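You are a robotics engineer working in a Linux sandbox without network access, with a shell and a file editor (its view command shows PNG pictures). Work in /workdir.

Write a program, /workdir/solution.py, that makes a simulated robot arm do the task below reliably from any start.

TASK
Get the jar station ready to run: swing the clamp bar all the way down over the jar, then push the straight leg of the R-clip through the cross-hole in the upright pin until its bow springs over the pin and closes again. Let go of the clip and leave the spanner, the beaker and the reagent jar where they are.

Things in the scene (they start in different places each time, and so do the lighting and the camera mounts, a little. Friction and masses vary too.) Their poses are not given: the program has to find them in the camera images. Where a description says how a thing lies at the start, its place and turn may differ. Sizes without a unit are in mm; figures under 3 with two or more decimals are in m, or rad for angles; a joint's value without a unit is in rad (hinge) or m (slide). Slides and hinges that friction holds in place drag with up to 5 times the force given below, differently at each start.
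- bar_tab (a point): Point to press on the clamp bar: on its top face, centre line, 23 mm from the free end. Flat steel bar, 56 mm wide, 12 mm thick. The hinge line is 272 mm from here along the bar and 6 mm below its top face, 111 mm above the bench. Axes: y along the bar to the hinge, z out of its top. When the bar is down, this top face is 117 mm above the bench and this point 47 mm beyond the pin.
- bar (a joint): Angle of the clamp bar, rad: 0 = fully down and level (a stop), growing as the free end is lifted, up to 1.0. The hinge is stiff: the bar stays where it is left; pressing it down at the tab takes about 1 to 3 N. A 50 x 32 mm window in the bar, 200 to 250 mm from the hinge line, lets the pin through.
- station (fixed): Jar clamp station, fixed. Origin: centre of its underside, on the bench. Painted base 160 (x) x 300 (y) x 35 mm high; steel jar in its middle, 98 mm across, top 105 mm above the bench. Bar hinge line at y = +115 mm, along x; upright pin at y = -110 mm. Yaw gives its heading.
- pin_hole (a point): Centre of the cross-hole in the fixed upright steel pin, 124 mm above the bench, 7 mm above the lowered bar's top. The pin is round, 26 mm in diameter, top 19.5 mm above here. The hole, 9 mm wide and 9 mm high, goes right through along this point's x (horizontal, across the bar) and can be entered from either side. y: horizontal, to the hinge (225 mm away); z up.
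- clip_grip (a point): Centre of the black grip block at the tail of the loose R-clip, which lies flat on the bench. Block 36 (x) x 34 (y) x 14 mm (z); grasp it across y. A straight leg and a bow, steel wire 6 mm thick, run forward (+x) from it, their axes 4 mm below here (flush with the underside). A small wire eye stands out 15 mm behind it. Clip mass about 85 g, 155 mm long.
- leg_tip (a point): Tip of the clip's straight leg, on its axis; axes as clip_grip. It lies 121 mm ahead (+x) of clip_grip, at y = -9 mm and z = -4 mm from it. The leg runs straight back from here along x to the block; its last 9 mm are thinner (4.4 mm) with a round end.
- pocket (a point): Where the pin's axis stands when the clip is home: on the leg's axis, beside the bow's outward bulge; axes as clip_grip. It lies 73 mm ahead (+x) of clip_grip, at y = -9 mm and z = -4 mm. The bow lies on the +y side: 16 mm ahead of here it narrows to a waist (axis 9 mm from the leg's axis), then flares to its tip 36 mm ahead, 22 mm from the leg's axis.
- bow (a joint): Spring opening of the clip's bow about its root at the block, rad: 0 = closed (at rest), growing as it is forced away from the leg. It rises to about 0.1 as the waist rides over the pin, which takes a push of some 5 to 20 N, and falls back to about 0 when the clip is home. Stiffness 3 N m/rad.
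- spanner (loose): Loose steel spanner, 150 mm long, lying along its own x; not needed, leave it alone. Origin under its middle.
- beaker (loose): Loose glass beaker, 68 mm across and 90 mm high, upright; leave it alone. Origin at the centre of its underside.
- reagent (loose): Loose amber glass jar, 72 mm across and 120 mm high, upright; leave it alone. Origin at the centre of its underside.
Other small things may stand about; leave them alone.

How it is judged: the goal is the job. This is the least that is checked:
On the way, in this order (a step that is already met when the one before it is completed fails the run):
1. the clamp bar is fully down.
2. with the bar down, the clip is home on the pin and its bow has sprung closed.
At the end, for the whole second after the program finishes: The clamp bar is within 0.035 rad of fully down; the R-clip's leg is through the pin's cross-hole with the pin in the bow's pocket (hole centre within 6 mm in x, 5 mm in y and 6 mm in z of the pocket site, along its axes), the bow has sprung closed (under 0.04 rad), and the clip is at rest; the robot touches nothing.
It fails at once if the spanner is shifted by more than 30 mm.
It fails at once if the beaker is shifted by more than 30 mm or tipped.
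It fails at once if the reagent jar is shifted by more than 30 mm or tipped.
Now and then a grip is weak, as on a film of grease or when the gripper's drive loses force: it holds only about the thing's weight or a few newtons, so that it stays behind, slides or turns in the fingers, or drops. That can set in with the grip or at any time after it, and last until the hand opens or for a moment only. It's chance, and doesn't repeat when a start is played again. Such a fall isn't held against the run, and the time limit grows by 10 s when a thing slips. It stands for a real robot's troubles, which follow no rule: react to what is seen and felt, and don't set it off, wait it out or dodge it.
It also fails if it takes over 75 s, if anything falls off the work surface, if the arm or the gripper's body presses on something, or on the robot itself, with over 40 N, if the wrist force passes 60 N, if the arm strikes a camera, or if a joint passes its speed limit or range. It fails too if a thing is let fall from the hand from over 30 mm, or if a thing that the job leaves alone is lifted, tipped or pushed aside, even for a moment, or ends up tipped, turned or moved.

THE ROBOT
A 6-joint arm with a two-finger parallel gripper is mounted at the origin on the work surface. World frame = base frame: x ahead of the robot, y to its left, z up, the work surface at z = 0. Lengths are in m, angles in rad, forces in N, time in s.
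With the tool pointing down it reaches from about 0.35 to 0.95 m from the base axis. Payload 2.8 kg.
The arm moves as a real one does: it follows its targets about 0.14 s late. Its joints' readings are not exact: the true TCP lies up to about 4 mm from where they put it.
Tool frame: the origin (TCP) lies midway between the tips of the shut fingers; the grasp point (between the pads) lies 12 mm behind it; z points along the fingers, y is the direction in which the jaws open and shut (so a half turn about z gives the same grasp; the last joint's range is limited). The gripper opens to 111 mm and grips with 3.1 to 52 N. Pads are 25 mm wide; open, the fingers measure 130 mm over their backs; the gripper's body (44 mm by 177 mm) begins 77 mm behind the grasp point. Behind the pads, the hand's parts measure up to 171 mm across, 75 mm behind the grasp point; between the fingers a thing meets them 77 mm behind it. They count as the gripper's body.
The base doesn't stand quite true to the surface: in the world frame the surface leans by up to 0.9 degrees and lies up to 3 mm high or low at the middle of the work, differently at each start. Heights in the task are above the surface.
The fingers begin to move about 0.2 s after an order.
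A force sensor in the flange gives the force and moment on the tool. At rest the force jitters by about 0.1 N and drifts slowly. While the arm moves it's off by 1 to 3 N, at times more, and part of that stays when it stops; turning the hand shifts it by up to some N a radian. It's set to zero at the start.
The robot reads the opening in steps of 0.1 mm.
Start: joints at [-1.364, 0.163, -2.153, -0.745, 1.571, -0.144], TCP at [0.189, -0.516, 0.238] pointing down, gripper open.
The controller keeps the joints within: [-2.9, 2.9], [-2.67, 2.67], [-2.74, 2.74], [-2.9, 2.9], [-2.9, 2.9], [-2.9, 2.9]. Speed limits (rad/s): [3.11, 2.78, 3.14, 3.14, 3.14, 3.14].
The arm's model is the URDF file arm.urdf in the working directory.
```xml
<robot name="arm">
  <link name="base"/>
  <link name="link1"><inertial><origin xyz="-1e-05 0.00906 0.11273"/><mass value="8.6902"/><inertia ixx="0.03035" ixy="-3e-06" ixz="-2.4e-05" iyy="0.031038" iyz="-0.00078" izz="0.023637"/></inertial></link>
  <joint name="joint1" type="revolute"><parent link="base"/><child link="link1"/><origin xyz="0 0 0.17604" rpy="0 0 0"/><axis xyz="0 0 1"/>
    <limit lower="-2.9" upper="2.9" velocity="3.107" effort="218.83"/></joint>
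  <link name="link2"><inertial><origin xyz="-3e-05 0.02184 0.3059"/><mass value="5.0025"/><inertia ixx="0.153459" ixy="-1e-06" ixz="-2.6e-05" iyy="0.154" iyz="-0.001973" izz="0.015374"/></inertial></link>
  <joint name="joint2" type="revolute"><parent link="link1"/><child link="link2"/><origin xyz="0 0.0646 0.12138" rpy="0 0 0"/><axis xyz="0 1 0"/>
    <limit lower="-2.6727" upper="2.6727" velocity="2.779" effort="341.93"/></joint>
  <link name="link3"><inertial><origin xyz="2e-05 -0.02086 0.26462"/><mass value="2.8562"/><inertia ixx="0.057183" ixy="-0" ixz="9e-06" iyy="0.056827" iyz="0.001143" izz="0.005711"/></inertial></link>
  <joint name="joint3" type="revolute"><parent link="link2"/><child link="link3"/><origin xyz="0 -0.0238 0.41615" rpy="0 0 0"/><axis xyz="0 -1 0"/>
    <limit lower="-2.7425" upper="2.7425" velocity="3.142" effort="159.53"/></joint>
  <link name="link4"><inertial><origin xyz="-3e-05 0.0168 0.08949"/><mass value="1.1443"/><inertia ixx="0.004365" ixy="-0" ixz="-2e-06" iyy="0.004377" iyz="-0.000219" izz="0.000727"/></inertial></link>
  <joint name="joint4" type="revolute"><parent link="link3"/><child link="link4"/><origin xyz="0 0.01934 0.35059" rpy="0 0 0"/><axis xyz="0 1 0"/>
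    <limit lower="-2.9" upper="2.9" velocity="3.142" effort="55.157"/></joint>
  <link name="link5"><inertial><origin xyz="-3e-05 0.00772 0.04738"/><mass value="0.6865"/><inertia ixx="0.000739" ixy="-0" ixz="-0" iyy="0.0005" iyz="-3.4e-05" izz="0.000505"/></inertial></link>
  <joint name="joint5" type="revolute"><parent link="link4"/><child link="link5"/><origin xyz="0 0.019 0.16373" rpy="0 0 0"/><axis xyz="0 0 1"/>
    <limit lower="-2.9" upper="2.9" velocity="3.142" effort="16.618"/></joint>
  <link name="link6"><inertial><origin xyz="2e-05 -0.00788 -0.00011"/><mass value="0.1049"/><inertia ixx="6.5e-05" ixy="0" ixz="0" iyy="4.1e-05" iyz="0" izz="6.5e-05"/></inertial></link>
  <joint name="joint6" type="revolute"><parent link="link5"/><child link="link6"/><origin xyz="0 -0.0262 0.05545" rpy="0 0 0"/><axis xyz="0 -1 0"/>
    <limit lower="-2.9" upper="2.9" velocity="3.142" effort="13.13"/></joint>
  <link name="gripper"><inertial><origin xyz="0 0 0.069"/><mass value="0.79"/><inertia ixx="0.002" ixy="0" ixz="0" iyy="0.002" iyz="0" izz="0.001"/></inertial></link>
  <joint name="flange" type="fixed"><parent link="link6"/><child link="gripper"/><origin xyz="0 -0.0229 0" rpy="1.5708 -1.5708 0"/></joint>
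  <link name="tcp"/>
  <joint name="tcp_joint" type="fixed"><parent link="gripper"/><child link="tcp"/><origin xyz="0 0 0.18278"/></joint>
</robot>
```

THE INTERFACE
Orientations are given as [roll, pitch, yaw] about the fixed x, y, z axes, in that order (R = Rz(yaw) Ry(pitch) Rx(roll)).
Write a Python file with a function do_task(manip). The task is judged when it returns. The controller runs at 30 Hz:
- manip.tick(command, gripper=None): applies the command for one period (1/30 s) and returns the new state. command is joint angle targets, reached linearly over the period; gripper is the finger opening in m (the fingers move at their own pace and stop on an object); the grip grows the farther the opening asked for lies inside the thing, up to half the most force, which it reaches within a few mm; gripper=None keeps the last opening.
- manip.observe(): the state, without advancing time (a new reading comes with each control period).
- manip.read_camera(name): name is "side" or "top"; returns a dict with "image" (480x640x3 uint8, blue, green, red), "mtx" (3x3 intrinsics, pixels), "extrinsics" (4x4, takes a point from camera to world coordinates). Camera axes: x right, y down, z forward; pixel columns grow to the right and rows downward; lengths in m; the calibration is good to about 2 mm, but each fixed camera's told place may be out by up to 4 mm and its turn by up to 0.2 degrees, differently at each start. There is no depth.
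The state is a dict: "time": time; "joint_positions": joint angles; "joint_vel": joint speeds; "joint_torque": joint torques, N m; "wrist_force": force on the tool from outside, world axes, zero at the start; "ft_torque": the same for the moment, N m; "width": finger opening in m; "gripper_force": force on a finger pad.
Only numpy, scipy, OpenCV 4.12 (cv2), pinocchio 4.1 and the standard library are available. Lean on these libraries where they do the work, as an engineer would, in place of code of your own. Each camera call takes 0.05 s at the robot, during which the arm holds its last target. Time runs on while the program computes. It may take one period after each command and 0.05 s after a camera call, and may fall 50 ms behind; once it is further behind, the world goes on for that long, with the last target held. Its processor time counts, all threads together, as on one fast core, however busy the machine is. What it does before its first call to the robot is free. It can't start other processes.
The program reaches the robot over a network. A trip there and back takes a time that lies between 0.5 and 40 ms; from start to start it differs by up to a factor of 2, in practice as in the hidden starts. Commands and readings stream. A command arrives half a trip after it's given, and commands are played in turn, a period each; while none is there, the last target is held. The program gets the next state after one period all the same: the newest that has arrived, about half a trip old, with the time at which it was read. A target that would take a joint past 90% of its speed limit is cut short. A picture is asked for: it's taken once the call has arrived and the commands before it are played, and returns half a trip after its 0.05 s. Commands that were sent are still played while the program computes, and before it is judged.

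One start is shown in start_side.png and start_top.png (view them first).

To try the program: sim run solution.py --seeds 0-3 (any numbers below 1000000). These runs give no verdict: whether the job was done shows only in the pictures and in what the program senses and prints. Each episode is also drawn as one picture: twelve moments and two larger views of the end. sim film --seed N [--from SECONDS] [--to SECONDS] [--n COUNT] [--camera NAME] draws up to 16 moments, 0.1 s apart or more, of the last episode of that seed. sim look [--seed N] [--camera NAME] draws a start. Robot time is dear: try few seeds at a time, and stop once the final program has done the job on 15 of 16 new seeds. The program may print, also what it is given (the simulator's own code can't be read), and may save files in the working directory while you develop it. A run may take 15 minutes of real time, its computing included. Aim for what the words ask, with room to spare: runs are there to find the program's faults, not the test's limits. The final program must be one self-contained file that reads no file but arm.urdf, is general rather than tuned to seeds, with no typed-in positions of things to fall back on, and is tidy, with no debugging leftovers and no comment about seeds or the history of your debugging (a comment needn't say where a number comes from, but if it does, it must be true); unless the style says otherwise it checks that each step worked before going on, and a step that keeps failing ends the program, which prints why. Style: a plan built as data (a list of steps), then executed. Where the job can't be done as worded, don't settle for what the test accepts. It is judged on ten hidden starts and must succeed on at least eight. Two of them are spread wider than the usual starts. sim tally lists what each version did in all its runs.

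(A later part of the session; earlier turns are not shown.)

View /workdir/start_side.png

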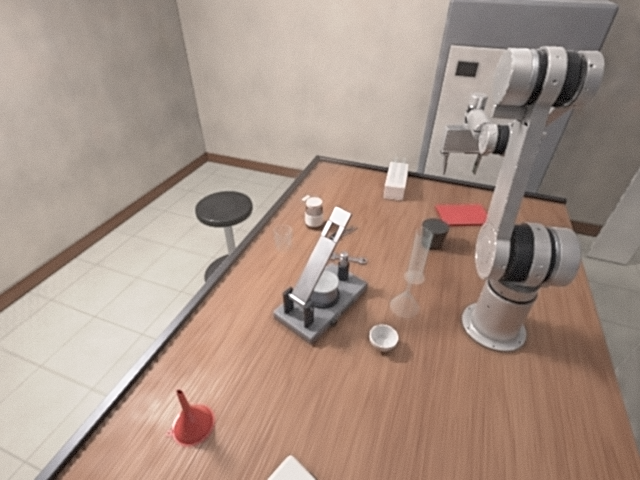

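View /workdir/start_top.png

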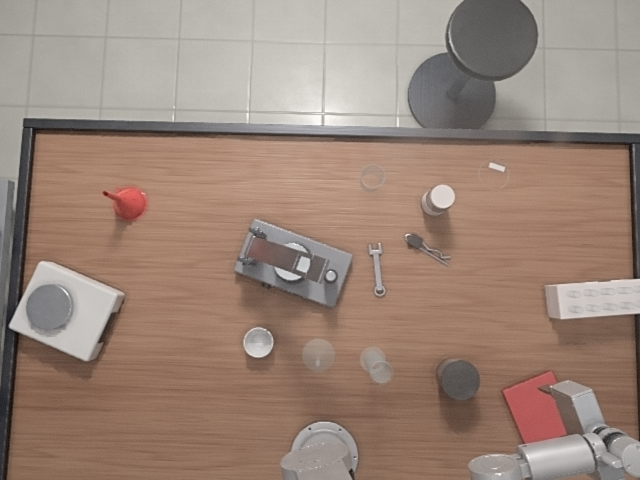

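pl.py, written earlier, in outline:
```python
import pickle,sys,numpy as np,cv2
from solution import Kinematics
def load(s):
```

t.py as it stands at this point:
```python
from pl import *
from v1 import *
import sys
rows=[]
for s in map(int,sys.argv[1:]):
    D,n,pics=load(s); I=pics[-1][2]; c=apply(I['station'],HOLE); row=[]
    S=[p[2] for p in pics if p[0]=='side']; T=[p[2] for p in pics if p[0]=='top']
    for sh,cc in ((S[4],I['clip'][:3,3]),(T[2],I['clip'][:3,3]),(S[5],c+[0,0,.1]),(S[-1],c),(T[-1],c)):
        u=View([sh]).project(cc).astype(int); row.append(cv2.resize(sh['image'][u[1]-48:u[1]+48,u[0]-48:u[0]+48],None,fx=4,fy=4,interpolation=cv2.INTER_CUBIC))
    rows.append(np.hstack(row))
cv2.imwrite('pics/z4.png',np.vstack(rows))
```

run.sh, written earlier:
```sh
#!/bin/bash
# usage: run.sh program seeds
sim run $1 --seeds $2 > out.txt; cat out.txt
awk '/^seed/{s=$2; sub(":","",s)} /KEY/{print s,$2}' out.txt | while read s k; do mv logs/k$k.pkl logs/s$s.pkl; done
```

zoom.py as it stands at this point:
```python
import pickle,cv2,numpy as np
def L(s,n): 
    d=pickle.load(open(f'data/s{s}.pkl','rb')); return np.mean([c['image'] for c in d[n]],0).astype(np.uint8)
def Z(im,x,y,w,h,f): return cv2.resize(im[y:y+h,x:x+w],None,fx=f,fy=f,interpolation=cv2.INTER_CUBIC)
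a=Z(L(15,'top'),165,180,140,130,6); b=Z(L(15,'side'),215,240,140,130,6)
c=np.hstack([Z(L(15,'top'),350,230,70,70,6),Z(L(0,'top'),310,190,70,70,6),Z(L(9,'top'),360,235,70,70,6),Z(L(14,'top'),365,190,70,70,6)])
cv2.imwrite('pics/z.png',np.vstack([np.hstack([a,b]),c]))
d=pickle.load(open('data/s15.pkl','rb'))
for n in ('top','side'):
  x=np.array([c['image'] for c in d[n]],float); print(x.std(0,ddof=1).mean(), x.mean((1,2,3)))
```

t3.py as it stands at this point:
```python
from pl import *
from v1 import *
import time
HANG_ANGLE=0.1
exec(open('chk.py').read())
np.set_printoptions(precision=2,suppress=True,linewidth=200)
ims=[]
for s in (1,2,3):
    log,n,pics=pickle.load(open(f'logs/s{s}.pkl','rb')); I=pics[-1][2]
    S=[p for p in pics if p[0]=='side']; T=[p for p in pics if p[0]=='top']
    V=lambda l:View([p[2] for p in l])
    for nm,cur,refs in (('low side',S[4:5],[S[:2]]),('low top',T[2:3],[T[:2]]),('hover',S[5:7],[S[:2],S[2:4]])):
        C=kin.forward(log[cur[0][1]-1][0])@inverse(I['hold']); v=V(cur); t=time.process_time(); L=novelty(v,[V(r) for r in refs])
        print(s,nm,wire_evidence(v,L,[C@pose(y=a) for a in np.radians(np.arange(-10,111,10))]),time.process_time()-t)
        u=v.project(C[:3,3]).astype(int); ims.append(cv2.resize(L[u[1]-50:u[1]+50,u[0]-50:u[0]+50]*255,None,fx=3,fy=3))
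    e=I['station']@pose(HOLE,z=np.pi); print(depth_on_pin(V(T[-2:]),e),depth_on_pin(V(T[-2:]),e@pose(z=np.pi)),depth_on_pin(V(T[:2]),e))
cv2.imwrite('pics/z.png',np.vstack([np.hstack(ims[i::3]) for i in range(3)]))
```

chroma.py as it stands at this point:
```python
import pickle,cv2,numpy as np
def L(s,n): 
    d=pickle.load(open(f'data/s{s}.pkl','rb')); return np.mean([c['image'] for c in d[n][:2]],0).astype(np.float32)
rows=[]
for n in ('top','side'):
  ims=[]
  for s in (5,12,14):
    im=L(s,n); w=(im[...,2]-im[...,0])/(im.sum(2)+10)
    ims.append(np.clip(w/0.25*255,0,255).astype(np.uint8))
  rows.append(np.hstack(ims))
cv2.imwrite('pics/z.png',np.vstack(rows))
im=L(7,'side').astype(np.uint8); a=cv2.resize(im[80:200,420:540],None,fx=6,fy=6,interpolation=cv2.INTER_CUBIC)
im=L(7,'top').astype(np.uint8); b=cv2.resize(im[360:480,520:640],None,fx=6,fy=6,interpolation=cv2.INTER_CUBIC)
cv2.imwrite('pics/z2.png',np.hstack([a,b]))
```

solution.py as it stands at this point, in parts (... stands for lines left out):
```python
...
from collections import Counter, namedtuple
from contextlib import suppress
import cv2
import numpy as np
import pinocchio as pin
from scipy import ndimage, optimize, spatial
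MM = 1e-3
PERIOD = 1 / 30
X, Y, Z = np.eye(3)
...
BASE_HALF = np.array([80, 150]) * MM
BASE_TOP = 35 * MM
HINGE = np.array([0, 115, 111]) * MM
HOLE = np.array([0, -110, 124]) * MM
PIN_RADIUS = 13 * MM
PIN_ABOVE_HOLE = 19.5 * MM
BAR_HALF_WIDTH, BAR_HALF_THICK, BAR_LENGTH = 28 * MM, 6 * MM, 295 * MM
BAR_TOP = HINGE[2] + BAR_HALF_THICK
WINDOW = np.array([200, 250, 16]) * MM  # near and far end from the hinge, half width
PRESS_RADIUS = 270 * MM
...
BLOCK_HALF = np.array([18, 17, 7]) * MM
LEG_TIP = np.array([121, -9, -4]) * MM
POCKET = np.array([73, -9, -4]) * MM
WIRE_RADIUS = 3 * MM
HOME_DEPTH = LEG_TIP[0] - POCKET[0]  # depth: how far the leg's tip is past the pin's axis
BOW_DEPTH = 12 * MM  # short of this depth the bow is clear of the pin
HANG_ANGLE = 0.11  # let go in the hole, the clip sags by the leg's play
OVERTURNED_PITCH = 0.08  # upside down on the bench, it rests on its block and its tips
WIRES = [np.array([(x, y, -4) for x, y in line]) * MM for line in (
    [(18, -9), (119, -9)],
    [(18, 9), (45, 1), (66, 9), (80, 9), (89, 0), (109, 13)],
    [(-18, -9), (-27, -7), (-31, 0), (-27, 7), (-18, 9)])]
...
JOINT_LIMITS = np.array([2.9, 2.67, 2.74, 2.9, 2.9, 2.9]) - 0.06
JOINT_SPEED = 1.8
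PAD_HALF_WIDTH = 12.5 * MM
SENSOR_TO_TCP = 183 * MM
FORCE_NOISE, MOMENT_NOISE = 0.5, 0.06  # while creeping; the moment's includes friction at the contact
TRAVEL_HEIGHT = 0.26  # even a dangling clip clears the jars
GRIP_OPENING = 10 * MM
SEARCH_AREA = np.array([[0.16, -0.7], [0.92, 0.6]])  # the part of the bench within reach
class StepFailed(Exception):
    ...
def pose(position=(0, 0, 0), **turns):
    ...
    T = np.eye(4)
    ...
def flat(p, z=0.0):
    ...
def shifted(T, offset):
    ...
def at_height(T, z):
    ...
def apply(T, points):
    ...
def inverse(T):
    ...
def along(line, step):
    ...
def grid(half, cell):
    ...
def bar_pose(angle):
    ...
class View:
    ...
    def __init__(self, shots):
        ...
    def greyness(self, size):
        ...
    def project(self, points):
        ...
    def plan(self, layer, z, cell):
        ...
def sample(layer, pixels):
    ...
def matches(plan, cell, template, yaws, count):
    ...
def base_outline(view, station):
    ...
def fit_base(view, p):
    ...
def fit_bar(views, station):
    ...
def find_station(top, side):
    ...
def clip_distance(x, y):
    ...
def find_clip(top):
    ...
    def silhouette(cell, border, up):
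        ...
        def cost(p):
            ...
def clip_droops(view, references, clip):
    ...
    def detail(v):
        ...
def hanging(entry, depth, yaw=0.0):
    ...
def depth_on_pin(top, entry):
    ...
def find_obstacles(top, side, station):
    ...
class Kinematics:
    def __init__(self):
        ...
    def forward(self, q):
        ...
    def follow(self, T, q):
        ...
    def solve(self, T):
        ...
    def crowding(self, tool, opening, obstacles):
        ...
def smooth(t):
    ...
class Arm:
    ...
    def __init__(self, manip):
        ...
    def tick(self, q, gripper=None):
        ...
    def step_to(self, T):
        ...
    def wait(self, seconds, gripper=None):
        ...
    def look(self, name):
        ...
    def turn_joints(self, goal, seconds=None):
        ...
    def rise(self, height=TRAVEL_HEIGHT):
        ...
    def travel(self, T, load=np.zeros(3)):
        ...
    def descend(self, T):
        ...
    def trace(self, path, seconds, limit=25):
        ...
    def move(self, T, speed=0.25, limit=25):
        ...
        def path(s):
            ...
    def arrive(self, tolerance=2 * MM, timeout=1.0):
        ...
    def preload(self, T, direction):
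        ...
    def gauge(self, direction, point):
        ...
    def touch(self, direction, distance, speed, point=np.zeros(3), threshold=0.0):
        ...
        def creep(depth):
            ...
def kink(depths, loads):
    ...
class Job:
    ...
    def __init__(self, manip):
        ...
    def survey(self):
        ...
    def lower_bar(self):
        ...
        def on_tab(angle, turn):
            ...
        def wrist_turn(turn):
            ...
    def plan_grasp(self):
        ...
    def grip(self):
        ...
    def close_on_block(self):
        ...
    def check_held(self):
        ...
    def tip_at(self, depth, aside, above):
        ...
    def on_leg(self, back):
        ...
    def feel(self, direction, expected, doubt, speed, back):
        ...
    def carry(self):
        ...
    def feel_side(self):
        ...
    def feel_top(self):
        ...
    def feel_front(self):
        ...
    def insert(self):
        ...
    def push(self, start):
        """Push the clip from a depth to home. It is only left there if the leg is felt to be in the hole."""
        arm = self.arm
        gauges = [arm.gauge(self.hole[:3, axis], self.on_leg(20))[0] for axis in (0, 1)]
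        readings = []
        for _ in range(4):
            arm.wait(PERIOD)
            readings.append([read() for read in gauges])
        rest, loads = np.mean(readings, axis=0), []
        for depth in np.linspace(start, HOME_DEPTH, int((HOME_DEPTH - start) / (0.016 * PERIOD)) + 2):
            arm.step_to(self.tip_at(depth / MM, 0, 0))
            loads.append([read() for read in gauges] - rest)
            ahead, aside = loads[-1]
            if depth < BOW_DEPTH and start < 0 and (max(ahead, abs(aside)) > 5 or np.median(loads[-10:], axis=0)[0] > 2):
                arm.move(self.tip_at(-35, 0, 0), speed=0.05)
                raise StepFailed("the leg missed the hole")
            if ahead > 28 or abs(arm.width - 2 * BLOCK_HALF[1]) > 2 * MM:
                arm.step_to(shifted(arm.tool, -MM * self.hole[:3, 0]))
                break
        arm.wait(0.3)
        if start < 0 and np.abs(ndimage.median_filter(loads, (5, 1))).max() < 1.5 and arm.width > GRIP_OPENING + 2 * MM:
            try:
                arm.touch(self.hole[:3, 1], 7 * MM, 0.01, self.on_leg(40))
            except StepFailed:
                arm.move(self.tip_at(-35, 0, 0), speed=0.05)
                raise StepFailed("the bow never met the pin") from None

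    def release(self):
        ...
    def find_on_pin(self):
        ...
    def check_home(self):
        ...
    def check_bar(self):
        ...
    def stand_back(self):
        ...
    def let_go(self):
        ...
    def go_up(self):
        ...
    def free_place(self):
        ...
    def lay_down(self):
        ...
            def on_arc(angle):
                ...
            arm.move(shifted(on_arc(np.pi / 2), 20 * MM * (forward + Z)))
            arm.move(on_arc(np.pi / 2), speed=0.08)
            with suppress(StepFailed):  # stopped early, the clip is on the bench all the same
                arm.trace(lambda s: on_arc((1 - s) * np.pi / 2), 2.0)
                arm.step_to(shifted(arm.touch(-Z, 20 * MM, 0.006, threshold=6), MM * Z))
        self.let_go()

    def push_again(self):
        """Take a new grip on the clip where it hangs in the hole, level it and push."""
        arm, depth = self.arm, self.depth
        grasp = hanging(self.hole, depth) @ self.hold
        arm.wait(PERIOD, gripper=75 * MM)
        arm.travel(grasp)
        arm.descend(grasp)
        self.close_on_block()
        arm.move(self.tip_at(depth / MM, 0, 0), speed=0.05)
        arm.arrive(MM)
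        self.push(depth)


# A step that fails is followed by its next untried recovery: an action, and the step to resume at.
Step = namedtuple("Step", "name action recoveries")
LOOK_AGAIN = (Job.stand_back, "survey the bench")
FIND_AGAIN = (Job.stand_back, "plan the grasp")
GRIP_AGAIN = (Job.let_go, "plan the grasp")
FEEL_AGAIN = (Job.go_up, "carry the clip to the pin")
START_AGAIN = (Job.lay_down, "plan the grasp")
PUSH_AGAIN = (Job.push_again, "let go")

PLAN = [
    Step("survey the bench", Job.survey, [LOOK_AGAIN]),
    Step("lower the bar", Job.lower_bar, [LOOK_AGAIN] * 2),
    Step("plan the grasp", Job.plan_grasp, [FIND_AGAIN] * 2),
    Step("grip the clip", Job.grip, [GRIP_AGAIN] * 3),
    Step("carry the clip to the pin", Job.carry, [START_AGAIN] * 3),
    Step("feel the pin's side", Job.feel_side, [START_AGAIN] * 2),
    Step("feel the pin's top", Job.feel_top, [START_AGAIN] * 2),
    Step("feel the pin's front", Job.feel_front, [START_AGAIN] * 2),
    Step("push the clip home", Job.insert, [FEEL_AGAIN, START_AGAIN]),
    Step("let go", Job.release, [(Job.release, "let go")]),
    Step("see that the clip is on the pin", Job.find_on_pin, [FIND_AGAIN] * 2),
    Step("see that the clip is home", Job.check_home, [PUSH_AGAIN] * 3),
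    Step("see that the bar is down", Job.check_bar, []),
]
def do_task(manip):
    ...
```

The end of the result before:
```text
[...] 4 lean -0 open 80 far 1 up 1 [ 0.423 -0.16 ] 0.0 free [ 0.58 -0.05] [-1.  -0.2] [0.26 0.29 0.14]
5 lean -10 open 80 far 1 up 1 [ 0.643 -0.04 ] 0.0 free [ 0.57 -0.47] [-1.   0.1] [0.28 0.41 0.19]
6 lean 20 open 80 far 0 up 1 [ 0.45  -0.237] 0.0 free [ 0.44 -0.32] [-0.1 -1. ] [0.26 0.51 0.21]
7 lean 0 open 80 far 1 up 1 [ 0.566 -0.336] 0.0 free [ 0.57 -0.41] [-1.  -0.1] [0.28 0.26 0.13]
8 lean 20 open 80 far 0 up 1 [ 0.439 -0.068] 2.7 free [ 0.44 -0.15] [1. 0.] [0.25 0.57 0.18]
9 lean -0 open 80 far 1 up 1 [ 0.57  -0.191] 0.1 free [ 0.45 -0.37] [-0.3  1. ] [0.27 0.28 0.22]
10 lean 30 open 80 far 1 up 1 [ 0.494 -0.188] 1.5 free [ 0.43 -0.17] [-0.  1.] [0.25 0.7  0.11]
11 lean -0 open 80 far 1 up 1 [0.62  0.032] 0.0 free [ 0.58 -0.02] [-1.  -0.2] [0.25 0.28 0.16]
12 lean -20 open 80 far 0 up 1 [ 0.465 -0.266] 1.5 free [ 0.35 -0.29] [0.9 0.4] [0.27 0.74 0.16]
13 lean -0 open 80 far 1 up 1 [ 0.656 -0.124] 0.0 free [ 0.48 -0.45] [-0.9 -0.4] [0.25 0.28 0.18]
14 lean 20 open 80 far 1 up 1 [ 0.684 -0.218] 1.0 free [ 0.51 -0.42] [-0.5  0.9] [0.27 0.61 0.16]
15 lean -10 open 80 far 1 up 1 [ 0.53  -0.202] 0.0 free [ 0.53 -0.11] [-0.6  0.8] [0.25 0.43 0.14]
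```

```bash
cd /workdir; sed -i 's/(max(ahead, abs(aside)) > 5 or/(ahead > 5 or abs(aside) > 3.5 or/' solution.py; cat solution.py wrap.py > dev.py; time ./run.sh dev.py 0,1,5,6,8,10
```

```text
seed 0: ran (41.59 s, 0.78 s of it while the program computed)
  peaks (forces smoothed over 0.04 s; joint_speed as a share of its limit): {'wrist_N': 20.66, 'joint_speed': 0.65}
  printed:
      lean 0 open 80 far 1 up 1 level 3.8 [ 0.642 -0.097]
      feel_side -5.1  feel_top -0.9  feel_front 14.7Done: the bar is down and the clip is home (seen 3 mm from it).
    KEY 4562927
seed 1: ran (44.58 s, 1.12 s of it while the program computed)
  peaks (forces smoothed over 0.04 s; joint_speed as a share of its limit): {'wrist_N': 23.02, 'joint_speed': 0.66}
  printed:
      lean 0 open 80 far 0 up 1 level -1.1 [ 0.486 -0.368]
      feel_side 15.2  feel_top 2.7  feel_front 3.7Done: the bar is down and the clip is home (seen 2 mm from it).
    KEY 4577013
seed 5: ran (37.61 s, 0.91 s of it while the program computed)
  peaks (forces smoothed over 0.04 s; joint_speed as a share of its limit): {'wrist_N': 21.25, 'joint_speed': 0.41}
  printed:
      lean -10 open 80 far 1 up 1 level -0.4 [ 0.642 -0.04 ]
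      feel_side -3.4  feel_top 0.3  feel_front -0.3Done: the bar is down and the clip is home (seen 1 mm from it).
    KEY 4502028
seed 6: ran (40.59 s, 0.74 s of it while the program computed)
  peaks (forces smoothed over 0.04 s; joint_speed as a share of its limit): {'wrist_N': 26.61, 'joint_speed': 0.41}
  printed:
      lean 20 open 80 far 0 up 1 level 2.8 [ 0.45  -0.237]
      feel_side 1.8  feel_top -1.8  feel_front 4.5Done: the bar is down and the clip is home (seen 2 mm from it).
    KEY 4922518
seed 8: ran (38.29 s, 0.96 s of it while the program computed)
  peaks (forces smoothed over 0.04 s; joint_speed as a share of its limit): {'wrist_N': 27.75, 'joint_speed': 0.48}
  printed:
      lean 20 open 80 far 0 up 1 level -0.2 [ 0.439 -0.068]
      feel_side -0.1  feel_top -0.6  feel_front 0.3Done: the bar is down and the clip is home (seen 0 mm from it).
    KEY 4788928
seed 10: ran (40.37 s, 0.9 s of it while the program computed)
  peaks (forces smoothed over 0.04 s; joint_speed as a share of its limit): {'wrist_N': 24.82, 'joint_speed': 0.66}
  printed:
      lean 30 open 80 far 1 up 1 level 1.5 [ 0.494 -0.188]
      feel_side -2.8  feel_top -2.4  feel_front 2.1Done: the bar is down and the clip is home (seen 2 mm from it).
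    KEY 4904159
seed 0 drawn, picture: /workdir/pics/film_28_0.png
seed 1 drawn, picture: /workdir/pics/film_28_1.png
seed 5 drawn, picture: /workdir/pics/film_28_5.png
seed 6 drawn, picture: /workdir/pics/film_28_6.png
seed 8 drawn, picture: /workdir/pics/film_28_8.png
seed 10 drawn, picture: /workdir/pics/film_28_10.png
6 run

real	2m7.684s
user	0m0.055s
sys	0m0.010s
```

```bash
cd /workdir; cat > res.py <<'E'
from pl import *
from solution import *
import sys
np.set_printoptions(precision=1,suppress=True,linewidth=200)
rows=[]
for s in map(int,sys.argv[1:]):
    D,n,pics=load(s); I=pics[-1][2]; c=apply(I['station'],HOLE)
    S=[p[2] for p in pics if p[0]=='side']; T=[p[2] for p in pics if p[0]=='top']
    a,b=View(T[:2]),View(T[-2:]); u=b.project(c).astype(int)
    im=cv2.resize(T[-1]['image'][u[1]-40:u[1]+40,u[0]-40:u[0]+40],(240,240),interpolation=cv2.INTER_CUBIC); cv2.putText(im,str(s),(5,20),0,.7,(0,255,0),2)
    d=np.clip(128+4*(b.light-a.light),0,255).astype(np.uint8)[135:405,170:560]; d=cv2.cvtColor(cv2.resize(d,(347,240)),8)
    g=np.full((240,340,3),255,np.uint8)
    ks=[k for k,(j,t) in enumerate(n) if t in('insert','push_again')]
    if ks:
        i0,i1=n[ks[-1]][0],n[ks[-1]+1][0] if ks[-1]+1<len(n) else len(D['t']); R=I['hole'][:3,:3]; F=(D['F'][i0:i1+12]-D['F'][i0+30:i0+45].mean(0))@R
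        for y in range(-10,11,2): cv2.line(g,(0,120-y*11),(340,120-y*11),(215,)*3)
        for j,col in enumerate(((0,0,255),(0,160,0),(255,0,0))): cv2.polylines(g,[np.c_[np.linspace(0,339,len(F)),120-F[:,j]*11].astype(np.int32)],False,col,1,16)
    rows.append(np.hstack([im,d,g]))
    print(s,'hole-entry',(I['hole']-I['entry'])[:3,3]/MM,' '.join('%s:%.1f'%(t[:9],D['t'][min(j,len(D['t'])-1)]) for j,t in n))
if len(rows)%2: rows.append(rows[0]*0)
cv2.imwrite('pics/z.png',np.vstack([np.hstack(rows[i:i+2]) for i in range(0,len(rows),2)]))
E
python3 res.py 0 1 5 6 8 10; cat > t.py <<'E'
from pl import *
from solution import *
rows=[]
for s in (0,1):
    log,n,pics=pickle.load(open(f'logs/s{s}.pkl','rb')); I=pics[-1][2]; row=[]
    S=[p for p in pics if p[0]=='side']; T=[p for p in pics if p[0]=='top']
    def crop(p,c,pts,h=50,f=6):
        v=View([p[2]]); u=v.project(c).astype(int)-h; im=cv2.resize(p[2]['image'][u[1]:u[1]+2*h,u[0]:u[0]+2*h],None,fx=f,fy=f,interpolation=cv2.INTER_CUBIC)
        if p[0]=='side' and s==1: im=cv2.convertScaleAbs(im,alpha=2)
        for w in (v.project(pts)-u+.5)*f: cv2.circle(im,(int(w[0]),int(w[1])),1,(0,255,0),-1)
        return im
    st=I['station']; a=np.linspace(0,6.28,20); pts=np.vstack([apply(st,np.c_[.013*np.cos(a),-.11+.013*np.sin(a),.1435+0*a]),apply(st,base_outline(View([T[0][2]]),st)[0]),apply(st@bar_pose(0),[(x,-y,.006) for x in(-.028,.028) for y in np.arange(0,.296,.005)])])
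    C=kin.forward(log[S[4][1]-1][2]['joint_positions'])@inverse(I['hold']); cp=apply(C,np.vstack([along(w,.005) for w in WIRES]))
    rows.append(np.hstack([crop(T[-1],apply(st,HOLE),pts),crop(S[-1],apply(st,HOLE),pts),crop(S[4],C[:3,3],cp)]))
cv2.imwrite('pics/z2.png',np.vstack(rows))
E
python3 t.py
```

View /workdir/pics/z.png

View /workdir/pics/z2.png

```text
0 hole-entry [-13.4  -7.9   4.6] survey:0.7 lower_bar:0.7 plan_gras:8.5 grip:8.5 carry:16.8 feel_side:19.8 feel_top:22.9 feel_fron:25.8 insert:29.9 release:36.2 find_on_p:36.8 check_hom:39.9 check_bar:39.9
1 hole-entry [  7.1 -13.9  -3.8] survey:0.7 lower_bar:0.7 plan_gras:8.7 grip:8.7 carry:18.1 feel_side:22.0 feel_top:26.6 feel_fron:30.0 insert:33.3 release:39.1 find_on_p:39.7 check_hom:42.5 check_bar:42.5
5 hole-entry [ 0.5 -3.4 -0.7] survey:0.5 lower_bar:0.5 plan_gras:8.3 grip:8.3 carry:14.5 feel_side:16.4 feel_top:19.4 feel_fron:22.5 insert:25.4 release:32.1 find_on_p:32.7 check_hom:35.6 check_bar:35.6
6 hole-entry [ 4.5 -1.8  4.6] survey:0.6 lower_bar:0.6 plan_gras:9.0 grip:9.0 carry:15.5 feel_side:18.3 feel_top:23.0 feel_fron:25.8 insert:29.1 release:35.1 find_on_p:35.7 check_hom:38.8 check_bar:38.8
8 hole-entry [0.3 0.1 0.3] survey:0.6 lower_bar:0.6 plan_gras:9.2 grip:9.2 carry:15.3 feel_side:17.4 feel_top:21.0 feel_fron:23.8 insert:26.8 release:32.9 find_on_p:33.5 check_hom:36.3 check_bar:36.3
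10 hole-entry [-2.  -2.8  3.9] survey:0.6 lower_bar:0.6 plan_gras:8.5 grip:8.5 carry:16.7 feel_side:20.1 feel_top:23.7 feel_fron:26.3 insert:29.4 release:35.3 find_on_p:35.9 check_hom:38.6 check_bar:38.6
```

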